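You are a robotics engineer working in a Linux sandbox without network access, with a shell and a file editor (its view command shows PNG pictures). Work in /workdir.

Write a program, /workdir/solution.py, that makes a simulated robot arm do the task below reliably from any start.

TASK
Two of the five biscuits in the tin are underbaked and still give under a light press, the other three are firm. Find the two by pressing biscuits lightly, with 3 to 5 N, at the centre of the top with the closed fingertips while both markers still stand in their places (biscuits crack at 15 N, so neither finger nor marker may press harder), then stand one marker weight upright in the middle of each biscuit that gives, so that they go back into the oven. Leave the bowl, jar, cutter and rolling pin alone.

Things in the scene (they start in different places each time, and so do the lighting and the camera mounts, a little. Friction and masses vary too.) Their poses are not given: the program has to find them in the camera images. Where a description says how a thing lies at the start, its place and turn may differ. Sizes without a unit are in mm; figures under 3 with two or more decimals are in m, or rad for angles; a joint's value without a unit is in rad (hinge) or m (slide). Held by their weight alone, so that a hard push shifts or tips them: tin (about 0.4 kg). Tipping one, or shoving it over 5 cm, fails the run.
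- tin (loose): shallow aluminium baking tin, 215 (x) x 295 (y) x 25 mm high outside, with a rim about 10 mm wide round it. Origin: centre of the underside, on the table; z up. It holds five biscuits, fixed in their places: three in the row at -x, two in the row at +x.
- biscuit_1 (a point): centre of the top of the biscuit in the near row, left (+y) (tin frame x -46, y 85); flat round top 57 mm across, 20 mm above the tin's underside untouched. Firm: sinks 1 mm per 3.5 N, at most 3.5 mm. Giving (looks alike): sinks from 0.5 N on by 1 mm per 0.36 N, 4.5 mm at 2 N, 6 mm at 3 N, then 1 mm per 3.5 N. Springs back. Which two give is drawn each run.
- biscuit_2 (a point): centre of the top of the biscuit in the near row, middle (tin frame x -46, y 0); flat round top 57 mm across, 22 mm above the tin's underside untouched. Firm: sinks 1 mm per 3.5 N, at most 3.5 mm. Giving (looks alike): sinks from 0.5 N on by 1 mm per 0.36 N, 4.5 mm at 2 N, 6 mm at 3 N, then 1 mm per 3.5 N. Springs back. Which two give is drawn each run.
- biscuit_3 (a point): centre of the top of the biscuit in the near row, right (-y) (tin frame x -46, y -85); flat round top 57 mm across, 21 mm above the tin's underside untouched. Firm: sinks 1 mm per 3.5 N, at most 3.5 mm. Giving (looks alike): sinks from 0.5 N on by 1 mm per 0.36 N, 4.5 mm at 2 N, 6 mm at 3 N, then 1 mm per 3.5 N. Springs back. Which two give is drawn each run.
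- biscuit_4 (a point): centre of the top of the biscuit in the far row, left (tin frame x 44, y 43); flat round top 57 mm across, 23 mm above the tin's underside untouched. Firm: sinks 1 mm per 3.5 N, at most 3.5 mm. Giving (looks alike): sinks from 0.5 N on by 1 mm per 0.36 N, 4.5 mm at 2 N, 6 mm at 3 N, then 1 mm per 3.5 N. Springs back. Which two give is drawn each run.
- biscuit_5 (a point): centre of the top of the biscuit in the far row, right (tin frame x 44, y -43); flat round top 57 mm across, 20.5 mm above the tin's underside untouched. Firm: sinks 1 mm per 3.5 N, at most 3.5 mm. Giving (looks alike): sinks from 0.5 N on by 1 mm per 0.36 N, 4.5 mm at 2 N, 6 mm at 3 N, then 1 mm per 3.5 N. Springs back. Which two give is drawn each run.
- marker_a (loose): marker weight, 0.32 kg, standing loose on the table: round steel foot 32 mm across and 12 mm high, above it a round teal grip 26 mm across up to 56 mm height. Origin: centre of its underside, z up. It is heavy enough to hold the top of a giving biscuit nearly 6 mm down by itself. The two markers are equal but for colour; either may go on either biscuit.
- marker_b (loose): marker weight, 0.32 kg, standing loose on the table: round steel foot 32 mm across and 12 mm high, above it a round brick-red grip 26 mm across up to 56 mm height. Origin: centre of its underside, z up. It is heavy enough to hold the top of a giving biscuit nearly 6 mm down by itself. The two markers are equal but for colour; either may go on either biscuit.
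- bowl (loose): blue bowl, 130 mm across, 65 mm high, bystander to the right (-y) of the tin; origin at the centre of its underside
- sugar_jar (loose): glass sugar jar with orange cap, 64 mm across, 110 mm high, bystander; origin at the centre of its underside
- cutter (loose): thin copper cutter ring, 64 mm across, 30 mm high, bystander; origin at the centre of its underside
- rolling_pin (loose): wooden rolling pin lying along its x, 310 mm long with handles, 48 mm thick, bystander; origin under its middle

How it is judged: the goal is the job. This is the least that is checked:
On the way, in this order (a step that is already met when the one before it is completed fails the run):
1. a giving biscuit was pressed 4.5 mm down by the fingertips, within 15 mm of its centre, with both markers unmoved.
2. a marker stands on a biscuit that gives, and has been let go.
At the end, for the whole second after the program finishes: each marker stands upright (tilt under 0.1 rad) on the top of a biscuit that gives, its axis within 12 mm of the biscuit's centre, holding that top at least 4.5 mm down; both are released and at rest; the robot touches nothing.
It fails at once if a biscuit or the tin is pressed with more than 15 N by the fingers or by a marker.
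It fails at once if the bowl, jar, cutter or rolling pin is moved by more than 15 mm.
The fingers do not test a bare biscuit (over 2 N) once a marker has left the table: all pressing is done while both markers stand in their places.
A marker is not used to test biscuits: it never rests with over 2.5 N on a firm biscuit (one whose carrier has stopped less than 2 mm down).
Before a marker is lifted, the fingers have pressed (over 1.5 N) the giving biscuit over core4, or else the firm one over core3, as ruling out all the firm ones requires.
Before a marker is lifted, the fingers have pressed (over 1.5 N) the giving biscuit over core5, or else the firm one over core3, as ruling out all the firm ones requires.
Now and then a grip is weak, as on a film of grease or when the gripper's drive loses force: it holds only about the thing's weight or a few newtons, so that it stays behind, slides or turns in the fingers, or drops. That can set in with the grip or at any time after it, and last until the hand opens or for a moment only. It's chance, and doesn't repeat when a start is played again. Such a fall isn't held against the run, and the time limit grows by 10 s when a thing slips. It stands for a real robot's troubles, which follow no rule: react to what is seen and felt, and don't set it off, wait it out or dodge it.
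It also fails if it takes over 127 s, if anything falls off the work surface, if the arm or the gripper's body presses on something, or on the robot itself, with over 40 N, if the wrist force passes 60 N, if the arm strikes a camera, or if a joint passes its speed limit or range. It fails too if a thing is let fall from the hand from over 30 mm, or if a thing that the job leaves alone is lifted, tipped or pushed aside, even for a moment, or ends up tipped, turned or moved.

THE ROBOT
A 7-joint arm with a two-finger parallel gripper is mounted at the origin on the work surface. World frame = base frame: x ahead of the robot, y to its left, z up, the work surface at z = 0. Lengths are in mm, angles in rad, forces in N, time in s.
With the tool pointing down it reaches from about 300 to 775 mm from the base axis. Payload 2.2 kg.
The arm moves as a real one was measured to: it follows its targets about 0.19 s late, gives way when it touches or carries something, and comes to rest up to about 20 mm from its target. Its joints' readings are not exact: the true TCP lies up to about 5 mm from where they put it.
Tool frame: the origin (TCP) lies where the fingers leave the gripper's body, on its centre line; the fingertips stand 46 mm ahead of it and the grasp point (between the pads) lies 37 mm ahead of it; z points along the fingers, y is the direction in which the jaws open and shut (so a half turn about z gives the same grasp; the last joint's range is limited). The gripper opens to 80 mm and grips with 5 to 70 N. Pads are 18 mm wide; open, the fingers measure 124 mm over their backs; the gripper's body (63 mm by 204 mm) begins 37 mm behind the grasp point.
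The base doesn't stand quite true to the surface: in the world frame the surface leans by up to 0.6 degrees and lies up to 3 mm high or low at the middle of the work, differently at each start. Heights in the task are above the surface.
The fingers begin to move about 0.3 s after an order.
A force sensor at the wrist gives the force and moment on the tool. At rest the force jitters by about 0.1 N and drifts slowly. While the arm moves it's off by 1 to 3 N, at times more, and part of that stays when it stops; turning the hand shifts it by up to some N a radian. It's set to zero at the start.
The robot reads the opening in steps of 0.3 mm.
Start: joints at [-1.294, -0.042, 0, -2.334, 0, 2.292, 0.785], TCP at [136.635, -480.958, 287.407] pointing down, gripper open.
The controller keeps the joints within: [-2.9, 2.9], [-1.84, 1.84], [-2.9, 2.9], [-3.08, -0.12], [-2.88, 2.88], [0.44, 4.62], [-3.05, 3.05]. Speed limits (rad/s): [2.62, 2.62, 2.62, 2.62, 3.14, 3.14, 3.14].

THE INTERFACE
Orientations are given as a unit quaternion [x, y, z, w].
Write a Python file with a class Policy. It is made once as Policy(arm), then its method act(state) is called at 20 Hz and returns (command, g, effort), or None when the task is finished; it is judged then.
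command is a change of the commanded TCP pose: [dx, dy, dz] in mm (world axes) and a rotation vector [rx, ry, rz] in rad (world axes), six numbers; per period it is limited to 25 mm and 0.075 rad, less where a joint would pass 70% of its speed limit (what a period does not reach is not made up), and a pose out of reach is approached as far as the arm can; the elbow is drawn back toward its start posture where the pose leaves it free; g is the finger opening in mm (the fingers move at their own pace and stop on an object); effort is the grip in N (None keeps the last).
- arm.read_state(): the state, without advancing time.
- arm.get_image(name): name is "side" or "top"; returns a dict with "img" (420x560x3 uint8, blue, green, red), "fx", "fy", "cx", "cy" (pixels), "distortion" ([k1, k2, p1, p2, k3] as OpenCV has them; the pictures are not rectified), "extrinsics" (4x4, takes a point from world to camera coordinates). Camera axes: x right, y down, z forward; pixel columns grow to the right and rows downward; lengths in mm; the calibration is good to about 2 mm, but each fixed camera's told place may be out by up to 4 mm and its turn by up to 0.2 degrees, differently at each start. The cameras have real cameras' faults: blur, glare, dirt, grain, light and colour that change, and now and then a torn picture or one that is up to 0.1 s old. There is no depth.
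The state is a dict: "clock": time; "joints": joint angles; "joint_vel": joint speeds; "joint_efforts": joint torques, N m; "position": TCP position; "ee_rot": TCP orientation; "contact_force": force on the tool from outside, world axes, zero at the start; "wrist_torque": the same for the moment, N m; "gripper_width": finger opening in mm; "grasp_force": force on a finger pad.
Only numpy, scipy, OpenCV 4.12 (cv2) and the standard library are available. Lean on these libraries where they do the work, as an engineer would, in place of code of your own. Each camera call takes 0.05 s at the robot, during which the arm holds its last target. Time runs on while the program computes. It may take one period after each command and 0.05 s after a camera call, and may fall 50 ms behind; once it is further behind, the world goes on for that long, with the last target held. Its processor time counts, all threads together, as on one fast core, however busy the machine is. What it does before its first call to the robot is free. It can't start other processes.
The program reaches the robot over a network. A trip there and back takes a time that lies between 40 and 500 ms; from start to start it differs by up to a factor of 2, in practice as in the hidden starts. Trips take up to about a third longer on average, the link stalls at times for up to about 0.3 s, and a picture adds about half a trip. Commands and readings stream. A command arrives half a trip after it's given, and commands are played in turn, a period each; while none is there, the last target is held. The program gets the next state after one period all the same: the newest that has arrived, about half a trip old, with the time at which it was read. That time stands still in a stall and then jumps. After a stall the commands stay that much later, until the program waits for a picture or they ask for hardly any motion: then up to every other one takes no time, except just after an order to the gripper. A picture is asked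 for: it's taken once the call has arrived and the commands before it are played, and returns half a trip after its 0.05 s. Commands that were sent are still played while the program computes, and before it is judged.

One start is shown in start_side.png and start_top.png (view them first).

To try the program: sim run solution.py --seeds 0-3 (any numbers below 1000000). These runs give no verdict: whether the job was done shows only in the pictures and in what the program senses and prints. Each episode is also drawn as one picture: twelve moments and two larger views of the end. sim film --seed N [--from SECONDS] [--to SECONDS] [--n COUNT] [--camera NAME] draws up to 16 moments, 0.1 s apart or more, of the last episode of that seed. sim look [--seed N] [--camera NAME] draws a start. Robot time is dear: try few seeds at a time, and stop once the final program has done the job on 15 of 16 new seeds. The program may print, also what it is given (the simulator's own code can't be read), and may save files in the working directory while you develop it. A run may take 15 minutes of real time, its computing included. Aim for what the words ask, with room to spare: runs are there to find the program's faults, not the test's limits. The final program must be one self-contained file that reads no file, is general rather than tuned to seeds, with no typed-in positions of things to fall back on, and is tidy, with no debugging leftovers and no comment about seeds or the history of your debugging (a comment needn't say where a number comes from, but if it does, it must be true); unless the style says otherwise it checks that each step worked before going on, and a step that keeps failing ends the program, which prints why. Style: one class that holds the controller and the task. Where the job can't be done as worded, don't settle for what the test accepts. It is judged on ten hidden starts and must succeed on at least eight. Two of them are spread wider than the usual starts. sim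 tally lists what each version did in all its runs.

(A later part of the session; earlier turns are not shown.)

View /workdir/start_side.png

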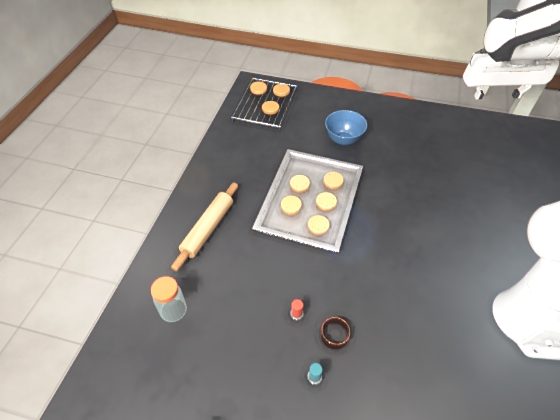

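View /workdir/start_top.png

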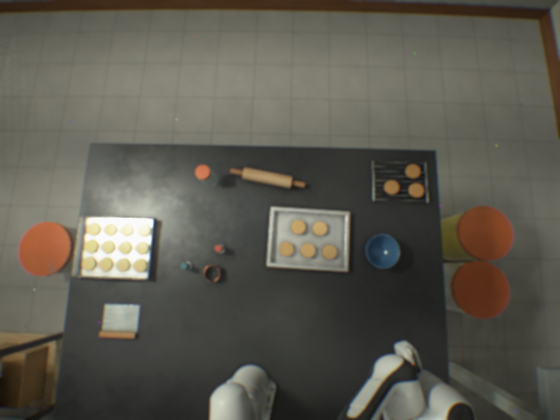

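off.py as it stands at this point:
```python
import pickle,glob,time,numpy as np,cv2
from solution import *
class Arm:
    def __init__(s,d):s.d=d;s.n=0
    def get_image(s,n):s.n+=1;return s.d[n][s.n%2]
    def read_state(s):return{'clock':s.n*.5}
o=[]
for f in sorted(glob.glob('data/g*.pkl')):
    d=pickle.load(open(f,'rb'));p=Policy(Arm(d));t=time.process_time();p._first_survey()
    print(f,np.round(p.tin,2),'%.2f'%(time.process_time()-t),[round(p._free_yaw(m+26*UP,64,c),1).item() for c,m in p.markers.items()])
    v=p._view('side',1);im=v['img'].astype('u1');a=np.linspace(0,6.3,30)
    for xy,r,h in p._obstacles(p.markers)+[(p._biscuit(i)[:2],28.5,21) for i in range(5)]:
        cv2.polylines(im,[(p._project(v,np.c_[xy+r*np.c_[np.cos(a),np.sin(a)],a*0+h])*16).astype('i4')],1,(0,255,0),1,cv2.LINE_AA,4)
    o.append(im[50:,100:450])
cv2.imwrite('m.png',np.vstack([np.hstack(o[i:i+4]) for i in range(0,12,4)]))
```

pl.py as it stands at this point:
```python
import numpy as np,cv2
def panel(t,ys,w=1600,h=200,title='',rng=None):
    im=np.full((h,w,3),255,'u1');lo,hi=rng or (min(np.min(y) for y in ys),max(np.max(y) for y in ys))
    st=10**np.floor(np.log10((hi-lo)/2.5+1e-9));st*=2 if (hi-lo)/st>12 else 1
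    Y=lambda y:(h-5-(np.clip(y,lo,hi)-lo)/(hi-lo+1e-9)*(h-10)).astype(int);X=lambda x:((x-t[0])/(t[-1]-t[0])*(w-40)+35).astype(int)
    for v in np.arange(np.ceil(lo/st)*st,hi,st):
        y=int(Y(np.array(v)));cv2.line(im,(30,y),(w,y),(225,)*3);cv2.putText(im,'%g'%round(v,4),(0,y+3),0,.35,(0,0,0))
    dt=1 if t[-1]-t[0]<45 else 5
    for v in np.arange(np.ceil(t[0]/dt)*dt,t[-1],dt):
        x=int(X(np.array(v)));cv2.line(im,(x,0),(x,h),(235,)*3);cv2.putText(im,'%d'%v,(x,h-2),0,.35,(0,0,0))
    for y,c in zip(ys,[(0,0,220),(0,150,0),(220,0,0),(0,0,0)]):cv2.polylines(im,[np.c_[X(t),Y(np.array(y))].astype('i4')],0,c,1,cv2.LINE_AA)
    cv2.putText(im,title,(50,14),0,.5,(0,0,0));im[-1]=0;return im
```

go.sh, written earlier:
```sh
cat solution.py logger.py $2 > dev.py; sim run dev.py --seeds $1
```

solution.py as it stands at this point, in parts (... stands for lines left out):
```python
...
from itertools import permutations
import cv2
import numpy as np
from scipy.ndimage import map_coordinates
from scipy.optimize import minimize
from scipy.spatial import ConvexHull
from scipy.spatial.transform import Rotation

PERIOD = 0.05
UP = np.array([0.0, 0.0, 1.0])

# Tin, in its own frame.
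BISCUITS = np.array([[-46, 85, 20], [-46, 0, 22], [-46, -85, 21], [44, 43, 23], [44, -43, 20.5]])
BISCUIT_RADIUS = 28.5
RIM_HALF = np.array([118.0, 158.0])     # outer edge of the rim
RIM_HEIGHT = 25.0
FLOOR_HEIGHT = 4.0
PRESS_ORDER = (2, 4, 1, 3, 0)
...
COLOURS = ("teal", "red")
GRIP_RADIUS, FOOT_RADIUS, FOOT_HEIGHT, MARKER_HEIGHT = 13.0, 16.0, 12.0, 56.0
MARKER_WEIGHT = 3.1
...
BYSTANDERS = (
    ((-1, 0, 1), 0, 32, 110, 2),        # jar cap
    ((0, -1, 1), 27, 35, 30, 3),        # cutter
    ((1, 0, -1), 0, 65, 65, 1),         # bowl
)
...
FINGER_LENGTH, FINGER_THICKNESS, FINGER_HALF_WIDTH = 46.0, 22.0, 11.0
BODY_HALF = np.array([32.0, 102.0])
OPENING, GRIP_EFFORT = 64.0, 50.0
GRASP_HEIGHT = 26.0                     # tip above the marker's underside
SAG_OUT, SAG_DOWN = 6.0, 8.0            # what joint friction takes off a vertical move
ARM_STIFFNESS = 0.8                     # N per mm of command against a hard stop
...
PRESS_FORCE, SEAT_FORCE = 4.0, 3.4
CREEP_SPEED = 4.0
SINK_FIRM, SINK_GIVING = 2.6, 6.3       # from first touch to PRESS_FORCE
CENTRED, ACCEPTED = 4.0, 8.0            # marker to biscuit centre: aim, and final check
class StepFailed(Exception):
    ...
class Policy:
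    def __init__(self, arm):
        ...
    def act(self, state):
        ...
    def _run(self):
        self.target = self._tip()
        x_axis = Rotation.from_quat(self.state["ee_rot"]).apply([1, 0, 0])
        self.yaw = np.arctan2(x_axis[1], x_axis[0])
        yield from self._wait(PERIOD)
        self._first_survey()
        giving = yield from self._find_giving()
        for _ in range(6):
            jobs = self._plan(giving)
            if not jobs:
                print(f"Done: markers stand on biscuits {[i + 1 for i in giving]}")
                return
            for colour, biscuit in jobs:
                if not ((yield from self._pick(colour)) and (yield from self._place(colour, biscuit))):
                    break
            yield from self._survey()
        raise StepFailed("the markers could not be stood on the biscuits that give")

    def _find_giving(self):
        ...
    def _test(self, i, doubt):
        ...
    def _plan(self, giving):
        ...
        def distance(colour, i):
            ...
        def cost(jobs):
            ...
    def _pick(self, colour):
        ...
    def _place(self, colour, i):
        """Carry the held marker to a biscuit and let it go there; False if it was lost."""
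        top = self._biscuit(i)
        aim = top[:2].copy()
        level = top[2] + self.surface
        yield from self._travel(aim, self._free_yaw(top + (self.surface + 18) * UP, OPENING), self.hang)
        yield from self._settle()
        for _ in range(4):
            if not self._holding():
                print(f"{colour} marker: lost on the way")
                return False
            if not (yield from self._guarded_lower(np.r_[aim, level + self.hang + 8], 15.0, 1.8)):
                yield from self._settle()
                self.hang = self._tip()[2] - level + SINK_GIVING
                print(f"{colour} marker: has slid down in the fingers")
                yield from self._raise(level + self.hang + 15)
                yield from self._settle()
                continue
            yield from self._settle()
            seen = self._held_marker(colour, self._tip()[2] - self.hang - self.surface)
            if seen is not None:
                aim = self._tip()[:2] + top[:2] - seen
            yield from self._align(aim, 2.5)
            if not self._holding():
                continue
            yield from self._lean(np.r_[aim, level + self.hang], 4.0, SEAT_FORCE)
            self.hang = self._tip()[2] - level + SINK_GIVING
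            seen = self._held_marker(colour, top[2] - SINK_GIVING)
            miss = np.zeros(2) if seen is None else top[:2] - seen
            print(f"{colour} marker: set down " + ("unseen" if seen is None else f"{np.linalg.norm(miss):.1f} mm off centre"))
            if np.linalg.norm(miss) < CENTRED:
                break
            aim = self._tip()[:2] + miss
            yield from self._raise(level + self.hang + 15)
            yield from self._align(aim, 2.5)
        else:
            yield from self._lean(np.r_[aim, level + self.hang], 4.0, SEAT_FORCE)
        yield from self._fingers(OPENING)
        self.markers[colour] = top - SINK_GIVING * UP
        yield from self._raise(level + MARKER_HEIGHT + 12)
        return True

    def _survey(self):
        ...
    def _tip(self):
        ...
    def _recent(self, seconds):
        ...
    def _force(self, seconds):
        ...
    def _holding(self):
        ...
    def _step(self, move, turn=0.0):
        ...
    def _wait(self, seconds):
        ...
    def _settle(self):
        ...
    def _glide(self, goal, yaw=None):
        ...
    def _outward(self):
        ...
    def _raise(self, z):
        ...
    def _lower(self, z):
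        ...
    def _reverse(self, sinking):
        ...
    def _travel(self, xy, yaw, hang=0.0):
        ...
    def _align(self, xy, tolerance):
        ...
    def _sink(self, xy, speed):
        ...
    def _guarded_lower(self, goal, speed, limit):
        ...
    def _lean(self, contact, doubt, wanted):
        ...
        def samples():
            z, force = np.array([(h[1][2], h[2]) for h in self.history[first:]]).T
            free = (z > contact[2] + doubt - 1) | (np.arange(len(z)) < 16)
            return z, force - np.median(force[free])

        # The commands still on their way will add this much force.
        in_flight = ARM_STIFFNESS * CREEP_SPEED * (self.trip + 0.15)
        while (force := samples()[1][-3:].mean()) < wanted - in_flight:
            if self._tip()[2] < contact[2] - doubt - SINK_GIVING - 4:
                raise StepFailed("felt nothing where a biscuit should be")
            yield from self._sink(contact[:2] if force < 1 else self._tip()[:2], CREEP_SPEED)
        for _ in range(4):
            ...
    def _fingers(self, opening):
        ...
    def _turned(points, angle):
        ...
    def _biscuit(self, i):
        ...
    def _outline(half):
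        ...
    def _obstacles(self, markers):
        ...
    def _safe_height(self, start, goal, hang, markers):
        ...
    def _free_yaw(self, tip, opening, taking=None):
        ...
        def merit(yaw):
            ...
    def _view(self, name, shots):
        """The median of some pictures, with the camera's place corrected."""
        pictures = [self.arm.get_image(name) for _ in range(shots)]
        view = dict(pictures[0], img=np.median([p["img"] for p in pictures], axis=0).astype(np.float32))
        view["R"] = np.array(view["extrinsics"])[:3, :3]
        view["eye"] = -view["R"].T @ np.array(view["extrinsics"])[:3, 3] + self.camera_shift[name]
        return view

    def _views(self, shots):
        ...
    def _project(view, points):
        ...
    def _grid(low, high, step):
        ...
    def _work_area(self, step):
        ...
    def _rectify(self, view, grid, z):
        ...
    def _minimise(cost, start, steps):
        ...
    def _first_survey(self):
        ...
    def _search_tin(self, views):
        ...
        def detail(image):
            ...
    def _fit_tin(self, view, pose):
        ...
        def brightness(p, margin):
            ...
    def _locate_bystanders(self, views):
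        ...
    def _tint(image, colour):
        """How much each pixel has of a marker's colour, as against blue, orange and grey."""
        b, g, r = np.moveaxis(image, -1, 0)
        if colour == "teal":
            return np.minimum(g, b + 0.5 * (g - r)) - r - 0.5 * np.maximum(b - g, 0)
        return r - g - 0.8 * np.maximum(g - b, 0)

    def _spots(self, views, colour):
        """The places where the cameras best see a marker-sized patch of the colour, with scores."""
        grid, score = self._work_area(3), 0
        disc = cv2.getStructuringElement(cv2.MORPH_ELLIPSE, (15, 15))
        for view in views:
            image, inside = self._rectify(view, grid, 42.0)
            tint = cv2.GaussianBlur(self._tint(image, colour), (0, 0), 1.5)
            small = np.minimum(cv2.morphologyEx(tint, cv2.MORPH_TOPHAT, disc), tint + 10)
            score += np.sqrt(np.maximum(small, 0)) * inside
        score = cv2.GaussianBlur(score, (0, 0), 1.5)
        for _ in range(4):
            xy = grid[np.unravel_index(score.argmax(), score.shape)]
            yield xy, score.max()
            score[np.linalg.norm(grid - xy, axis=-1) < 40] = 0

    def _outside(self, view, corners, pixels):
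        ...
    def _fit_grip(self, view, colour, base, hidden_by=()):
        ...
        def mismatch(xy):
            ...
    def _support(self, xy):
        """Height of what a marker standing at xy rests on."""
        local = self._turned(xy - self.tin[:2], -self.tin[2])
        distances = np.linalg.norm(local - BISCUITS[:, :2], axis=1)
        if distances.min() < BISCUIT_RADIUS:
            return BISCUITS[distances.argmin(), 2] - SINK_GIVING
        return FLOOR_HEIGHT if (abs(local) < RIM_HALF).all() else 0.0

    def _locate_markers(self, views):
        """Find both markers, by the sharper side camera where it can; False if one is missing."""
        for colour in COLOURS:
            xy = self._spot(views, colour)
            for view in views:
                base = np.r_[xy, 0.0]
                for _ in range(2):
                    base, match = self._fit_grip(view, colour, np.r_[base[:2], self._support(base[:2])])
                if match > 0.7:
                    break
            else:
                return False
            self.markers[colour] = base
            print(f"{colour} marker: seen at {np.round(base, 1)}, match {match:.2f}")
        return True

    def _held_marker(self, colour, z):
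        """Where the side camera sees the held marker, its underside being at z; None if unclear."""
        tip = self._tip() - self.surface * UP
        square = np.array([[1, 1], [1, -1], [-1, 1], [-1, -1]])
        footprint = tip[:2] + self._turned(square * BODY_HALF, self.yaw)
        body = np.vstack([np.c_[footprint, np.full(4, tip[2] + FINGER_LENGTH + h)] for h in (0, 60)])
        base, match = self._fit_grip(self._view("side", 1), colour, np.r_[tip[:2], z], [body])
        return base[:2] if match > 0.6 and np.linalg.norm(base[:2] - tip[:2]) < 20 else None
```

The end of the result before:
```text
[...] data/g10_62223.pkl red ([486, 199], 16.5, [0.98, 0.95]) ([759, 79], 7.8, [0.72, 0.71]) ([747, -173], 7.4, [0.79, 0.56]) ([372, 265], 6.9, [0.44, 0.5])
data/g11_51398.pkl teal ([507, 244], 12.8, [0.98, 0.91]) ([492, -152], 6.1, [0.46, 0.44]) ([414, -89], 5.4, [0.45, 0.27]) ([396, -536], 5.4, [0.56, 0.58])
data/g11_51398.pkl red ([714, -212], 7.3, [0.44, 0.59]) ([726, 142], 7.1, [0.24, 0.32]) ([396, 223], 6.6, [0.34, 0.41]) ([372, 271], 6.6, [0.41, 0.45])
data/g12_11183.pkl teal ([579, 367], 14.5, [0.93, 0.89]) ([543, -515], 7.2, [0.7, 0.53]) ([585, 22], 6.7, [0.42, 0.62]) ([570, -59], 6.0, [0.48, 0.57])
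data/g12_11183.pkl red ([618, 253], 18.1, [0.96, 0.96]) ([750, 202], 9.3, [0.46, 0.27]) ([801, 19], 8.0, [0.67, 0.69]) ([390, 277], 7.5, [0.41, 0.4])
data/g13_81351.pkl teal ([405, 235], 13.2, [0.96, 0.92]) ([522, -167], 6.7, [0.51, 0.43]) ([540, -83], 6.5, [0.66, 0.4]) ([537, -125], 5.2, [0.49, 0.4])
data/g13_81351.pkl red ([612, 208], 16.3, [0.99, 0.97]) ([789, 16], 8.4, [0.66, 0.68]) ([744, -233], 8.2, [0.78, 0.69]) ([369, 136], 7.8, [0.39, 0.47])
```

```bash
cd /workdir; python3 - <<'E'
s=open('solution.py').read()
s=s.replace("cv2.GaussianBlur(self._tint(image, colour), (0, 0), 1.5)","cv2.GaussianBlur(self._tint(image, colour) * inside, (0, 0), 1.5)")
s=s.replace("score += np.sqrt(np.maximum(small, 0)) * inside","score += np.sqrt(np.maximum(small, 0))")
a=s.index("    def _locate_markers");b=s.index("    def _held_marker")
s=s[:a]+'''    def _locate_markers(self, views):
        """Find both markers, by the sharper side camera where it can; False if one is missing."""
        for colour in COLOURS:
            found = []
            for xy, score in self._spots(views, colour):
                for view in views:
                    base = np.r_[xy, 0.0]
                    for _ in range(2):
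                        base, match = self._fit_grip(view, colour, np.r_[base[:2], self._support(base[:2])])
                    if match > 0.75:
                        found.append((score * match ** 2, match, base))
                        break
            if not found:
                return False
            _, match, self.markers[colour] = max(found, key=lambda f: f[0])
            print(f"{colour} marker: seen at {np.round(self.markers[colour], 1)}, match {match:.2f}")
        return True

'''+s[b:]
open('solution.py','w').write(s)
E
python3 off.py | tail -9
```

View /workdir/m.png

```text
teal marker: seen at [635.9 272.2   0. ], match 0.95
red marker: seen at [469.3 319.4   0. ], match 0.98
data/g09_5271.pkl [ 4.9883e+02 -5.6960e+01  1.7000e-01] 0.63 [2.1, 1.4]
teal marker: seen at [610.9 210.1   0. ], match 0.95
red marker: seen at [488.4 194.4   0. ], match 0.98
data/g10_62223.pkl [ 5.2946e+02 -2.4730e+01 -1.4000e-01] 0.63 [2.0, 1.7]
teal marker: seen at [506.  243.4   0. ], match 0.98
teal marker: seen at [506.  243.4   0. ], match 0.98
teal marker: seen at [506.  243.4   0. ], match 0.98
Traceback (most recent call last):
  File "/workdir/off.py", line 9, in <module>
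    d=pickle.load(open(f,'rb'));p=Policy(Arm(d));t=time.process_time();p._first_survey()
                                                                       ~~~~~~~~~~~~~~~^^
  File "/workdir/solution.py", line 497, in _first_survey
    raise StepFailed("the tin and both markers could not be found in the pictures")
solution.StepFailed: the tin and both markers could not be found in the pictures
```

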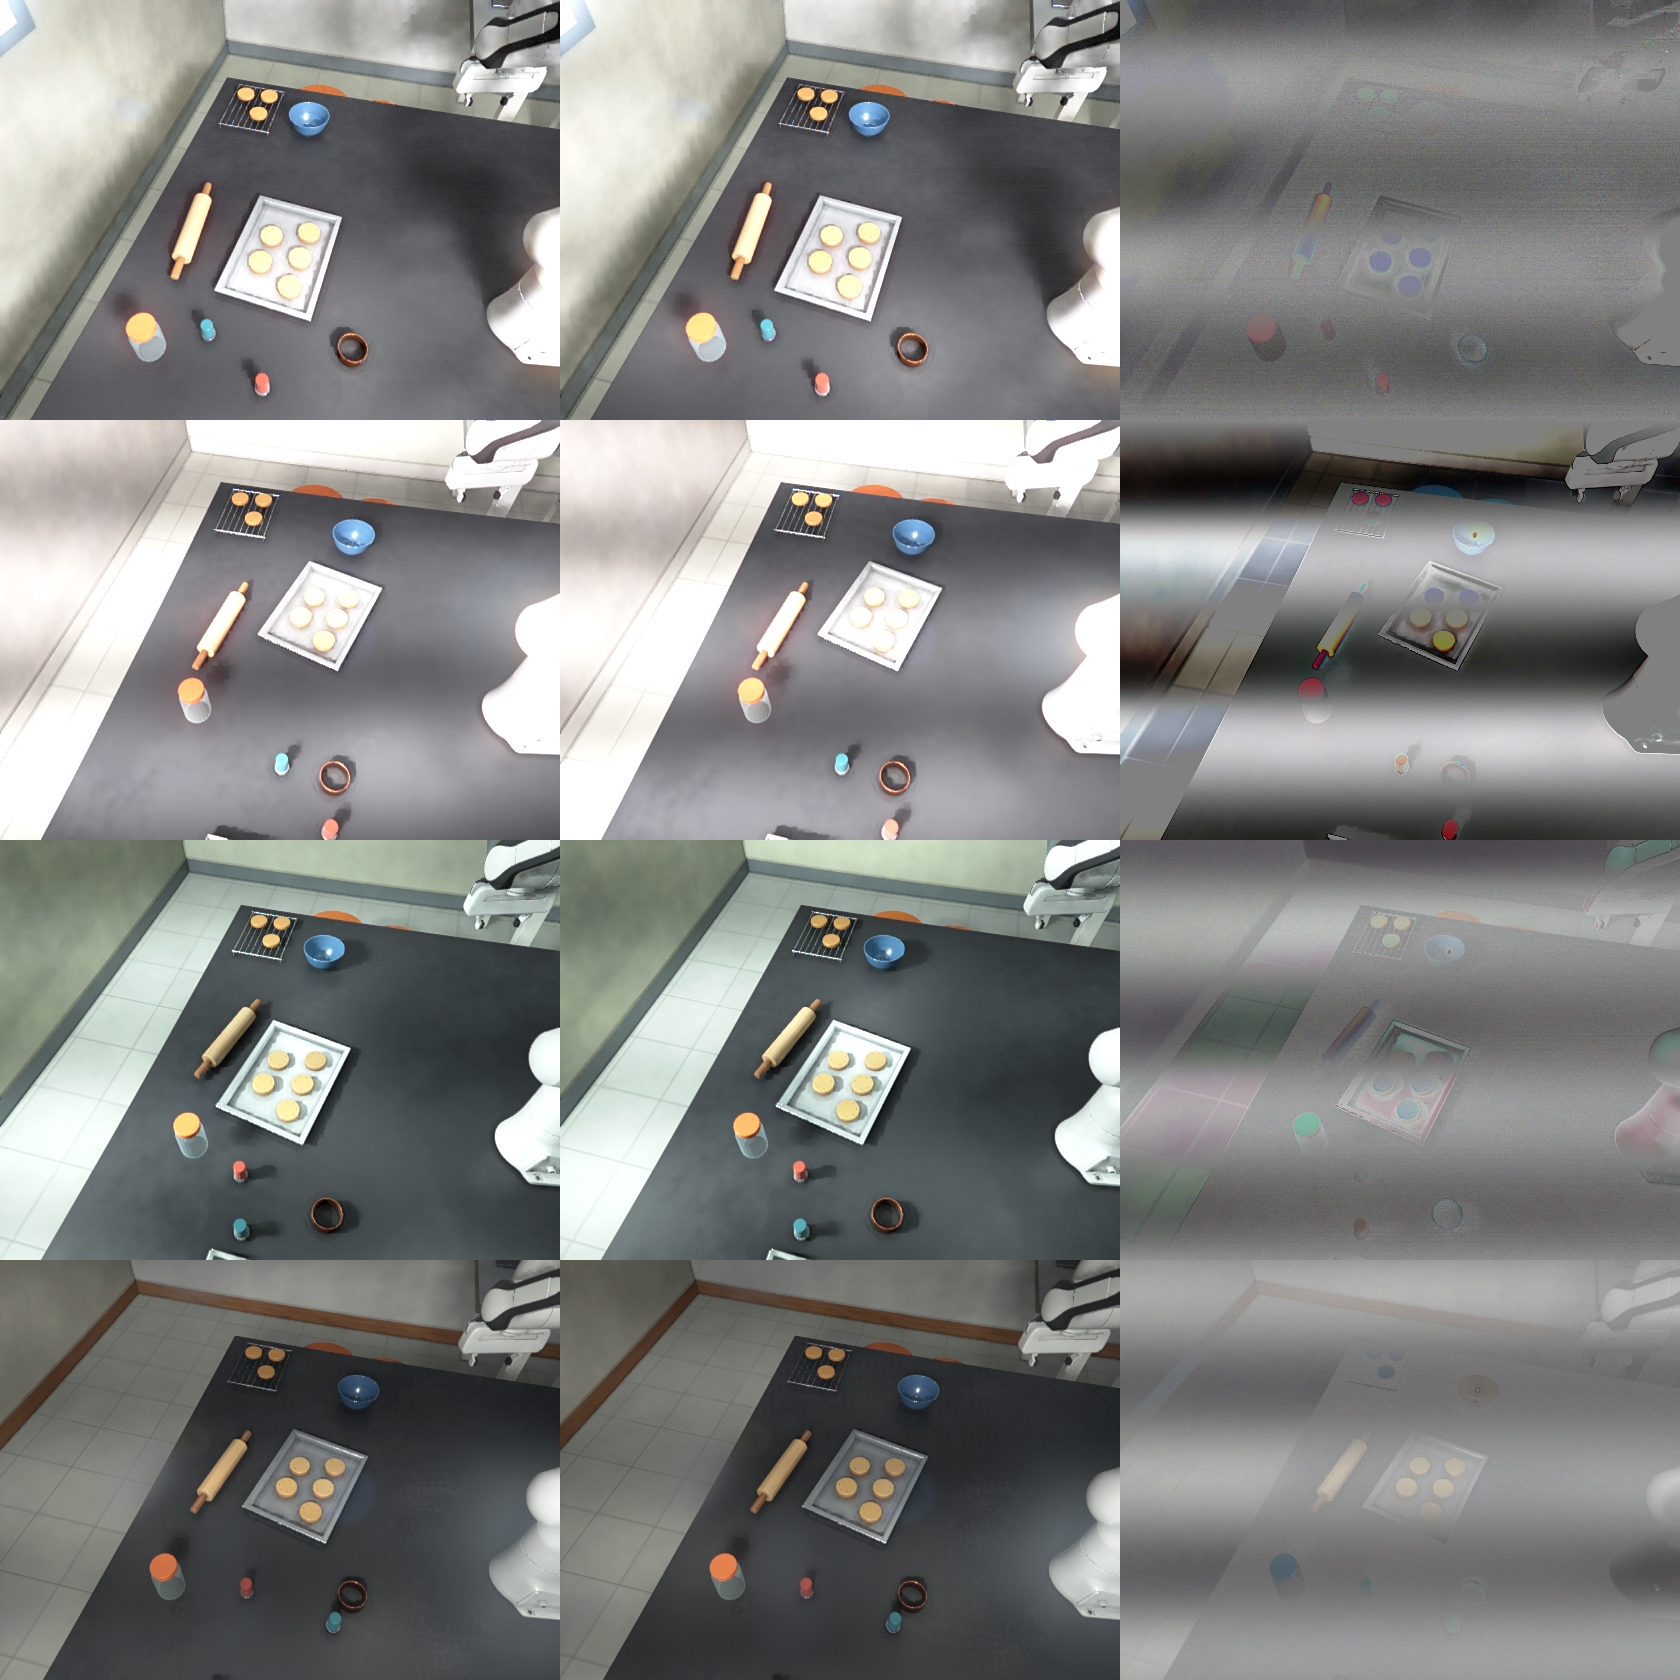

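```bash
cd /workdir; cat > t5.py <<'E'
import pickle,glob
from solution import *
d=pickle.load(open('data/g11_51398.pkl','rb'))
o=[]
for k in(0,1):
    im=d['side'][k]['img'];o.append(cv2.resize(im[330:,280:380],None,fx=6,fy=6,interpolation=0))
    print(im[405,330],im[410,330],im[415,330],Policy._tint(im[400:420:2,330].astype('f4'),'red'))
cv2.imwrite('m.png',np.hstack(o))
E
python3 t5.py
```

View /workdir/m.png

```text
[142 167 255] [139 163 255] [150 164 255] [73.4 63.  67.  69.  70.  72.8 73.4 72.4 80.6 82.6]
[183 213 255] [183 212 255] [202 220 255] [36.8 16.  17.  19.8 18.  19.8 16.4 15.  23.2 34. ]
```

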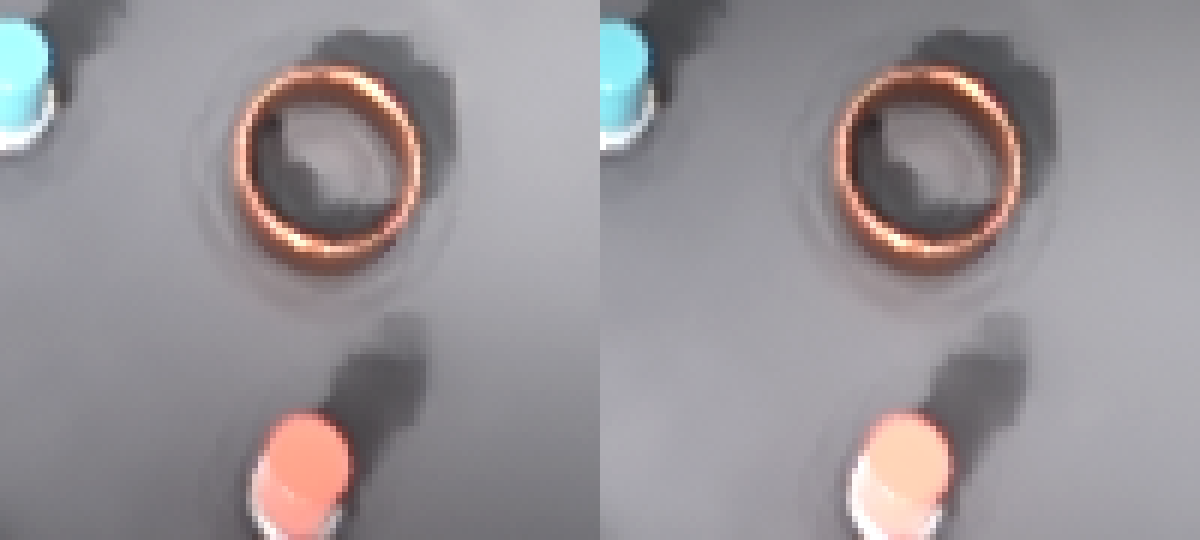

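```bash
cd /workdir; python3 - <<'E'
s=open('solution.py').read()
s=s.replace('''        """The median of some pictures, with the camera's place corrected."""
        pictures = [self.arm.get_image(name) for _ in range(shots)]
        view = dict(pictures[0], img=np.median([p["img"] for p in pictures], axis=0).astype(np.float32))
''','''        """The median of some pictures (the darkest where that clips), the camera's place corrected."""
        pictures = [self.arm.get_image(name) for _ in range(shots)]
        stack = np.float32([p["img"] for p in pictures])
        median = np.median(stack, axis=0)
        view = dict(pictures[0], img=np.where(median.max(2, keepdims=True) > CLIPPED, stack.min(0), median))
''')
s=s.replace("return r - g - 0.8 * np.maximum(g - b, 0)","return r - g - np.maximum(g - b, 0) * np.where(r > CLIPPED, np.float32(0.3), np.float32(0.8))")
s=s.replace("UP = np.array([0.0, 0.0, 1.0])\n","UP = np.array([0.0, 0.0, 1.0])\nCLIPPED = 245                           # pixel values above this have lost their hue\n")
s=s.replace("for _ in range(4):\n            xy = grid","for _ in range(6):\n            xy = grid")
open('solution.py','w').write(s)
E
rm m.png; python3 off.py | grep -v teal
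```

View /workdir/m.png

```text
red marker: seen at [417.8 203.4   0. ], match 0.97
data/g00_63875.pkl [ 6.3105e+02 -1.5546e+02  2.7000e-01] 0.79 [1.8, 2.2]
red marker: seen at [522.2 206.    0. ], match 0.99
data/g01_26587.pkl [ 4.6243e+02 -1.1033e+02 -2.9000e-01] 0.78 [1.3, 1.3]
red marker: seen at [520.7 192.6   0. ], match 0.99
data/g02_62147.pkl [ 4.5285e+02 -2.3723e+02 -2.5000e-01] 0.77 [1.9, 1.8]
red marker: seen at [554.1 195.8   0. ], match 0.99
data/g03_79872.pkl [ 6.4079e+02 -1.0332e+02  5.0000e-02] 0.78 [1.9, 1.9]
red marker: seen at [622.2 282.8   0. ], match 0.91
data/g04_18113.pkl [ 5.0231e+02 -3.6450e+01 -1.3000e-01] 0.78 [2.1, 2.2]
red marker: seen at [429.7 212.    0. ], match 0.98
data/g05_66246.pkl [ 5.4992e+02 -1.3410e+01 -2.5000e-01] 0.80 [2.0, 0.9]
red marker: seen at [528.5 290.8   0. ], match 0.99
data/g06_42837.pkl [ 5.6499e+02 -3.5140e+01 -8.0000e-02] 0.79 [2.9, 1.9]
red marker: seen at [533.6 258.5   0. ], match 0.98
data/g07_68035.pkl [ 5.4499e+02 -1.2423e+02 -1.6000e-01] 0.79 [2.2, 1.9]
red marker: seen at [399.6 210.8   0. ], match 0.99
data/g08_13539.pkl [ 5.8018e+02 -4.5560e+01  1.7000e-01] 0.83 [1.8, 0.8]
red marker: seen at [469.3 319.4   0. ], match 0.99
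data/g09_5271.pkl [ 4.988e+02 -5.697e+01  1.700e-01] 0.80 [2.1, 1.4]
red marker: seen at [488.4 194.4   0. ], match 0.98
data/g10_62223.pkl [ 5.2946e+02 -2.4730e+01 -1.4000e-01] 0.80 [2.0, 1.7]
red marker: seen at [384.7 351.3   0. ], match 0.97
data/g11_51398.pkl [ 4.8688e+02 -2.0255e+02 -2.8000e-01] 0.81 [1.8, 1.3]
red marker: seen at [617.4 249.3   0. ], match 0.96
data/g12_11183.pkl [ 5.8411e+02 -2.5350e+01 -1.9000e-01] 0.81 [2.2, 2.1]
red marker: seen at [609.7 206.7   0. ], match 0.99
data/g13_81351.pkl [ 5.3880e+02 -1.3093e+02 -2.1000e-01] 0.81 [1.4, 1.9]
```

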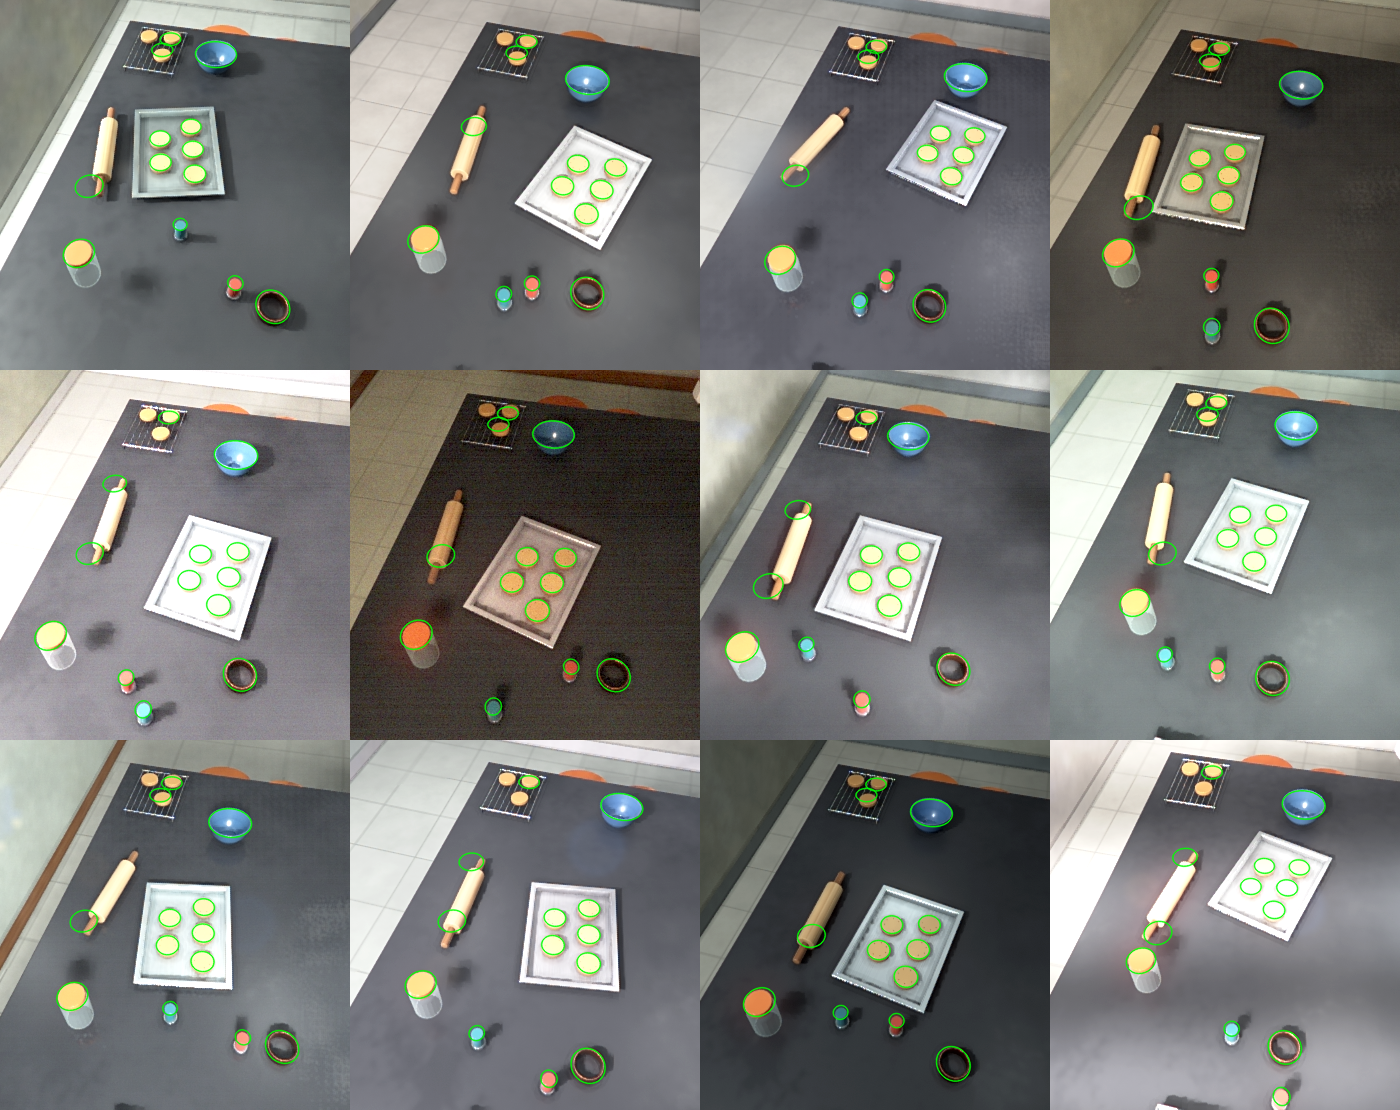

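```bash
cd /workdir; time bash go.sh 0-2
```

```text
seed 0: stopped at 137.01 s: out of time (137.01 s, 0.92 s of it while the program computed)
  peaks (forces smoothed over 0.04 s; joint_speed as a share of its limit): {'wrist_N': 5.56, 'joint_speed': 0.28}
  printed:
      0.1 teal marker: seen at [572.7 243.6   0. ], match 0.99
      0.1 red marker: seen at [522.2 206.    0. ], match 0.99
     14.0 biscuit 3: pressed with 3.8 N, -0.0 N on the way, 0.3 mm off centre
     22.6 biscuit 5: pressed with 4.0 N, 0.5 N on the way, 0.5 mm off centre
     32.3 biscuit 2: pressed with 4.2 N, 1.2 N on the way, 0.5 mm off centre
     40.4 biscuit 4: pressed with 3.7 N, 0.0 N on the way, 0.6 mm off centre
     48.9 biscuit 1: pressed with 3.5 N, 1.5 N on the way, 0.3 mm off centre
     49.6    plan [('red', 1), ('teal', 0)] dist [290.1, 235.5] trip 0.37 surf 4.1
     59.3 red marker: gripped, weighs 3.3 N
     65.8    held [-1.  2.  0.] 0.98 hang 26.2
     74.0    held [-1.3  2.6  0. ] 0.98 hang 24.4
     74.0 red marker: set down 1.0 mm off centre
     86.5 teal marker: gripped, weighs 3.7 N
     92.8    held [-1.9 -0.6  0. ] 0.96 hang 25.5
     99.8    held [-1.2 -1.6  0. ] 0.98 hang 24.0
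     99.8 teal marker: set down 1.7 mm off centre
    105.4 teal marker: seen at [443.6 -15.5  13.7], match 0.95
    105.4 red marker: seen at [419.7 -96.9  15.7], match 0.98
    105.4    plan [('teal', 0), ('red', 1)] dist [9.1, 11.0] trip 0.37 surf 4.1
    117.7 teal marker: gripped, weighs 1.8 N
    122.3 teal marker: has slid down in the fingers
    126.9    held [-2.3  2.3  0. ] 0.95 hang 49.0
    135.7    held [-2.2  0.7  0. ] 0.95 hang 51.0
    135.7 teal marker: set down 1.6 mm off centre
seed 1: ran (129.51 s, 1.38 s of it while the program computed)
  peaks (forces smoothed over 0.04 s; joint_speed as a share of its limit): {'wrist_N': 4.32, 'joint_speed': 0.35}
  printed:
      0.1 teal marker: seen at [563.1  91.8   0. ], match 0.94
      0.1 red marker: seen at [417.8 203.5   0. ], match 0.97
     15.0 biscuit 3: pressed with 3.8 N, 0.1 N on the way, 1.6 mm off centre
     24.9 biscuit 5: pressed with 3.8 N, 1.6 N on the way, 1.1 mm off centre
     32.7 biscuit 2: pressed with 3.6 N, 0.1 N on the way, 1.7 mm off centre
     41.3 biscuit 4: pressed with 3.9 N, -0.1 N on the way, 0.9 mm off centre
     50.5 biscuit 1: pressed with 4.0 N, 1.8 N on the way, 1.4 mm off centre
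     51.2    plan [('teal', 4), ('red', 0)] dist [177.6, 324.1] trip 0.36 surf 2.1
     61.0 teal marker: gripped, weighs 1.2 N
     69.3 teal marker: seen at [563.2  92.    0. ], match 0.93
     69.3 red marker: seen at [417.8 203.3   0. ], match 0.97
     69.3    plan [('teal', 4), ('red', 0)] dist [327.3, 178.4] trip 0.36 surf 2.1
     81.7 teal marker: gripped, weighs 3.4 N
     88.2    held [-1.6  4.2  0. ] 0.69 hang 25.9
     94.4    held [-1.7  0.7  0. ] 0.7 hang 26.2
     94.4 teal marker: set down 3.4 mm off centre
    106.2 red marker: gripped, weighs 3.5 N
    112.8    held [-2.6  2.9  0. ] 0.94 hang 26.6
    119.9    held [-1.5  2.6  0. ] 0.95 hang 26.8
    119.9 red marker: set down 1.1 mm off centre
    125.3 teal marker: seen at [ 693.8 -190.1   14.2], match 0.81
    125.3 red marker: seen at [572.  -87.2  13.7], match 0.96
    125.3    plan [] dist [5.0, 2.0] trip 0.36 surf 2.1
    125.3 Done: markers stand on biscuits [5, 1]
    125.3 key 57588
seed 2: stopped at 127.01 s: out of time (127.01 s, 0.89 s of it while the program computed)
  peaks (forces smoothed over 0.04 s; joint_speed as a share of its limit): {'wrist_N': 4.41, 'joint_speed': 0.31}
  printed:
      0.2 teal marker: seen at [562.3 259.1   0. ], match 0.98
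      0.2 red marker: seen at [520.7 192.6   0. ], match 0.99
     13.6 biscuit 3: pressed with 3.8 N, 0.3 N on the way, 0.1 mm off centre
     22.2 biscuit 5: pressed with 3.7 N, 1.2 N on the way, 0.9 mm off centre
     29.9 biscuit 2: pressed with 4.1 N, 0.2 N on the way, 1.5 mm off centre
     37.4 biscuit 4: pressed with 3.8 N, -0.0 N on the way, 0.8 mm off centre
     45.8 biscuit 1: pressed with 3.7 N, 1.6 N on the way, 1.0 mm off centre
     46.5    plan [('red', 0), ('teal', 4)] dist [424.2, 348.5] trip 0.23 surf -0.1
     56.1 red marker: gripped, weighs 3.2 N
     62.4    held [4.8 2.4 0. ] 0.97 hang 26.1
     69.8    held [5.1 4.4 0. ] 0.97 hang 23.5
     69.8 red marker: set down 2.2 mm off centre
     81.2 teal marker: gripped, weighs 2.7 N
     88.0    held [ 6.2 -0.2  0. ] 0.97 hang 25.6
     96.4    held [5.7 4.5 0. ] 0.96 hang 21.9
     96.4 teal marker: set down 5.7 mm off centre
    101.7    held [5.7 6.1 0. ] 0.96 hang 21.9
    107.5    held [5.9 5.8 0. ] 0.96 hang 22.1
    107.5 teal marker: set down 0.1 mm off centre
    113.0 teal marker: seen at [ 484.7 -287.6   14.2], match 0.95
    113.0 red marker: seen at [ 427.9 -141.7   13.7], match 0.97
    113.0    plan [('red', 0)] dist [8.6, 7.2] trip 0.23 surf -0.1
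    123.9 red marker: gripped, weighs 3.9 N
seed 0 drawn, picture: /workdir/pics/film_19_0.png
seed 1 drawn, picture: /workdir/pics/film_19_1.png
seed 2 drawn, picture: /workdir/pics/film_19_2.png
3 run

real	3m15.453s
user	0m0.032s
sys	0m0.008s
```

```bash
cd /workdir; cat > p3.py <<'E'
from pl import *
import pickle,sys
d=pickle.load(open('data/r%s.pkl'%sys.argv[1],'rb'));L=d['L'];o=[]
t=np.array([l[0]['clock'] for l in L]);C=np.array([l[1] for l in L]);P=np.array([l[2] for l in L]);F=np.array([l[0]['contact_force'] for l in L]);W=np.array([l[0]['gripper_width'] for l in L]);G=np.array([l[0]['grasp_force'] for l in L])
for r in sys.argv[2:]:
    a,b=map(float,r.split('-'));k=(t>a)&(t<b)
    o+=[panel(t[k],[C[k,2],P[k,2],W[k],G[k]],rng=(0,100),title='z cmd/pos/width/gf',h=260),panel(t[k],(C-P)[k].T,rng=(-14,14),title='err',h=170),panel(t[k],np.c_[(P[k,:2]+10)%20-10].T,title='xy mod 20',h=150),panel(t[k],(F[k]-np.r_[np.median(F[k,:2],0),0]).T,rng=(-5,5),title='F',h=200)]
cv2.imwrite('m.png',np.vstack(o))
E
python3 p3.py 57588 3-34 50-95
cat > p4.py <<'E'
import pickle,sys
from solution import *
o=[]
for key in sys.argv[1:]:
    d=pickle.load(open('data/r%s.pkl'%key,'rb'));p=Policy(None);p.tin=d['tin'];a=np.linspace(0,6.3,30);circ=np.c_[np.cos(a),np.sin(a),a*0]
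    def crop(v,c,rings):
        x,y=np.round(p._project(v,c+20*UP)).astype(int);im=cv2.resize(v['img'][y-20:y+20,x-20:x+20],None,fx=6,fy=6,interpolation=cv2.INTER_CUBIC)
        for c,r in rings:cv2.polylines(im,[((p._project(v,c+r*circ)-[x-20.5,y-20.5])*6).astype('i4')],1,(0,255,0),1)
        return im
    r=[]
    for vi,col,base,hid,res in d['H']:
        b=min((p._biscuit(i) for i in range(5)),key=lambda b:np.linalg.norm(b[:2]-base[:2]))
        r.append(crop(d['V'][vi][2],b,[(res[0]+12*UP,13)]))
    r=r[:4]+[np.zeros((240,240,3),'u1')]*(4-len(r))
    for h in (d['H'][0],d['H'][-1]):
        b=min((p._biscuit(i) for i in range(5)),key=lambda b:np.linalg.norm(b[:2]-h[2][:2]))
        for v in d['V'][-2:]:r.append(crop(v[2],b,[(b-5.5*UP,28.5),(b+50*UP,13)]))
    o.append(np.hstack(r))
cv2.imwrite('m2.png',np.vstack(o))
E
python3 p4.py 57588; sim film --seed 0 --from 96 --to 106 --n 12
```

View /workdir/m.png

View /workdir/m2.png

View /workdir/pics/film_19_0.png

```text
picture: /workdir/pics/part_0_0.png
```

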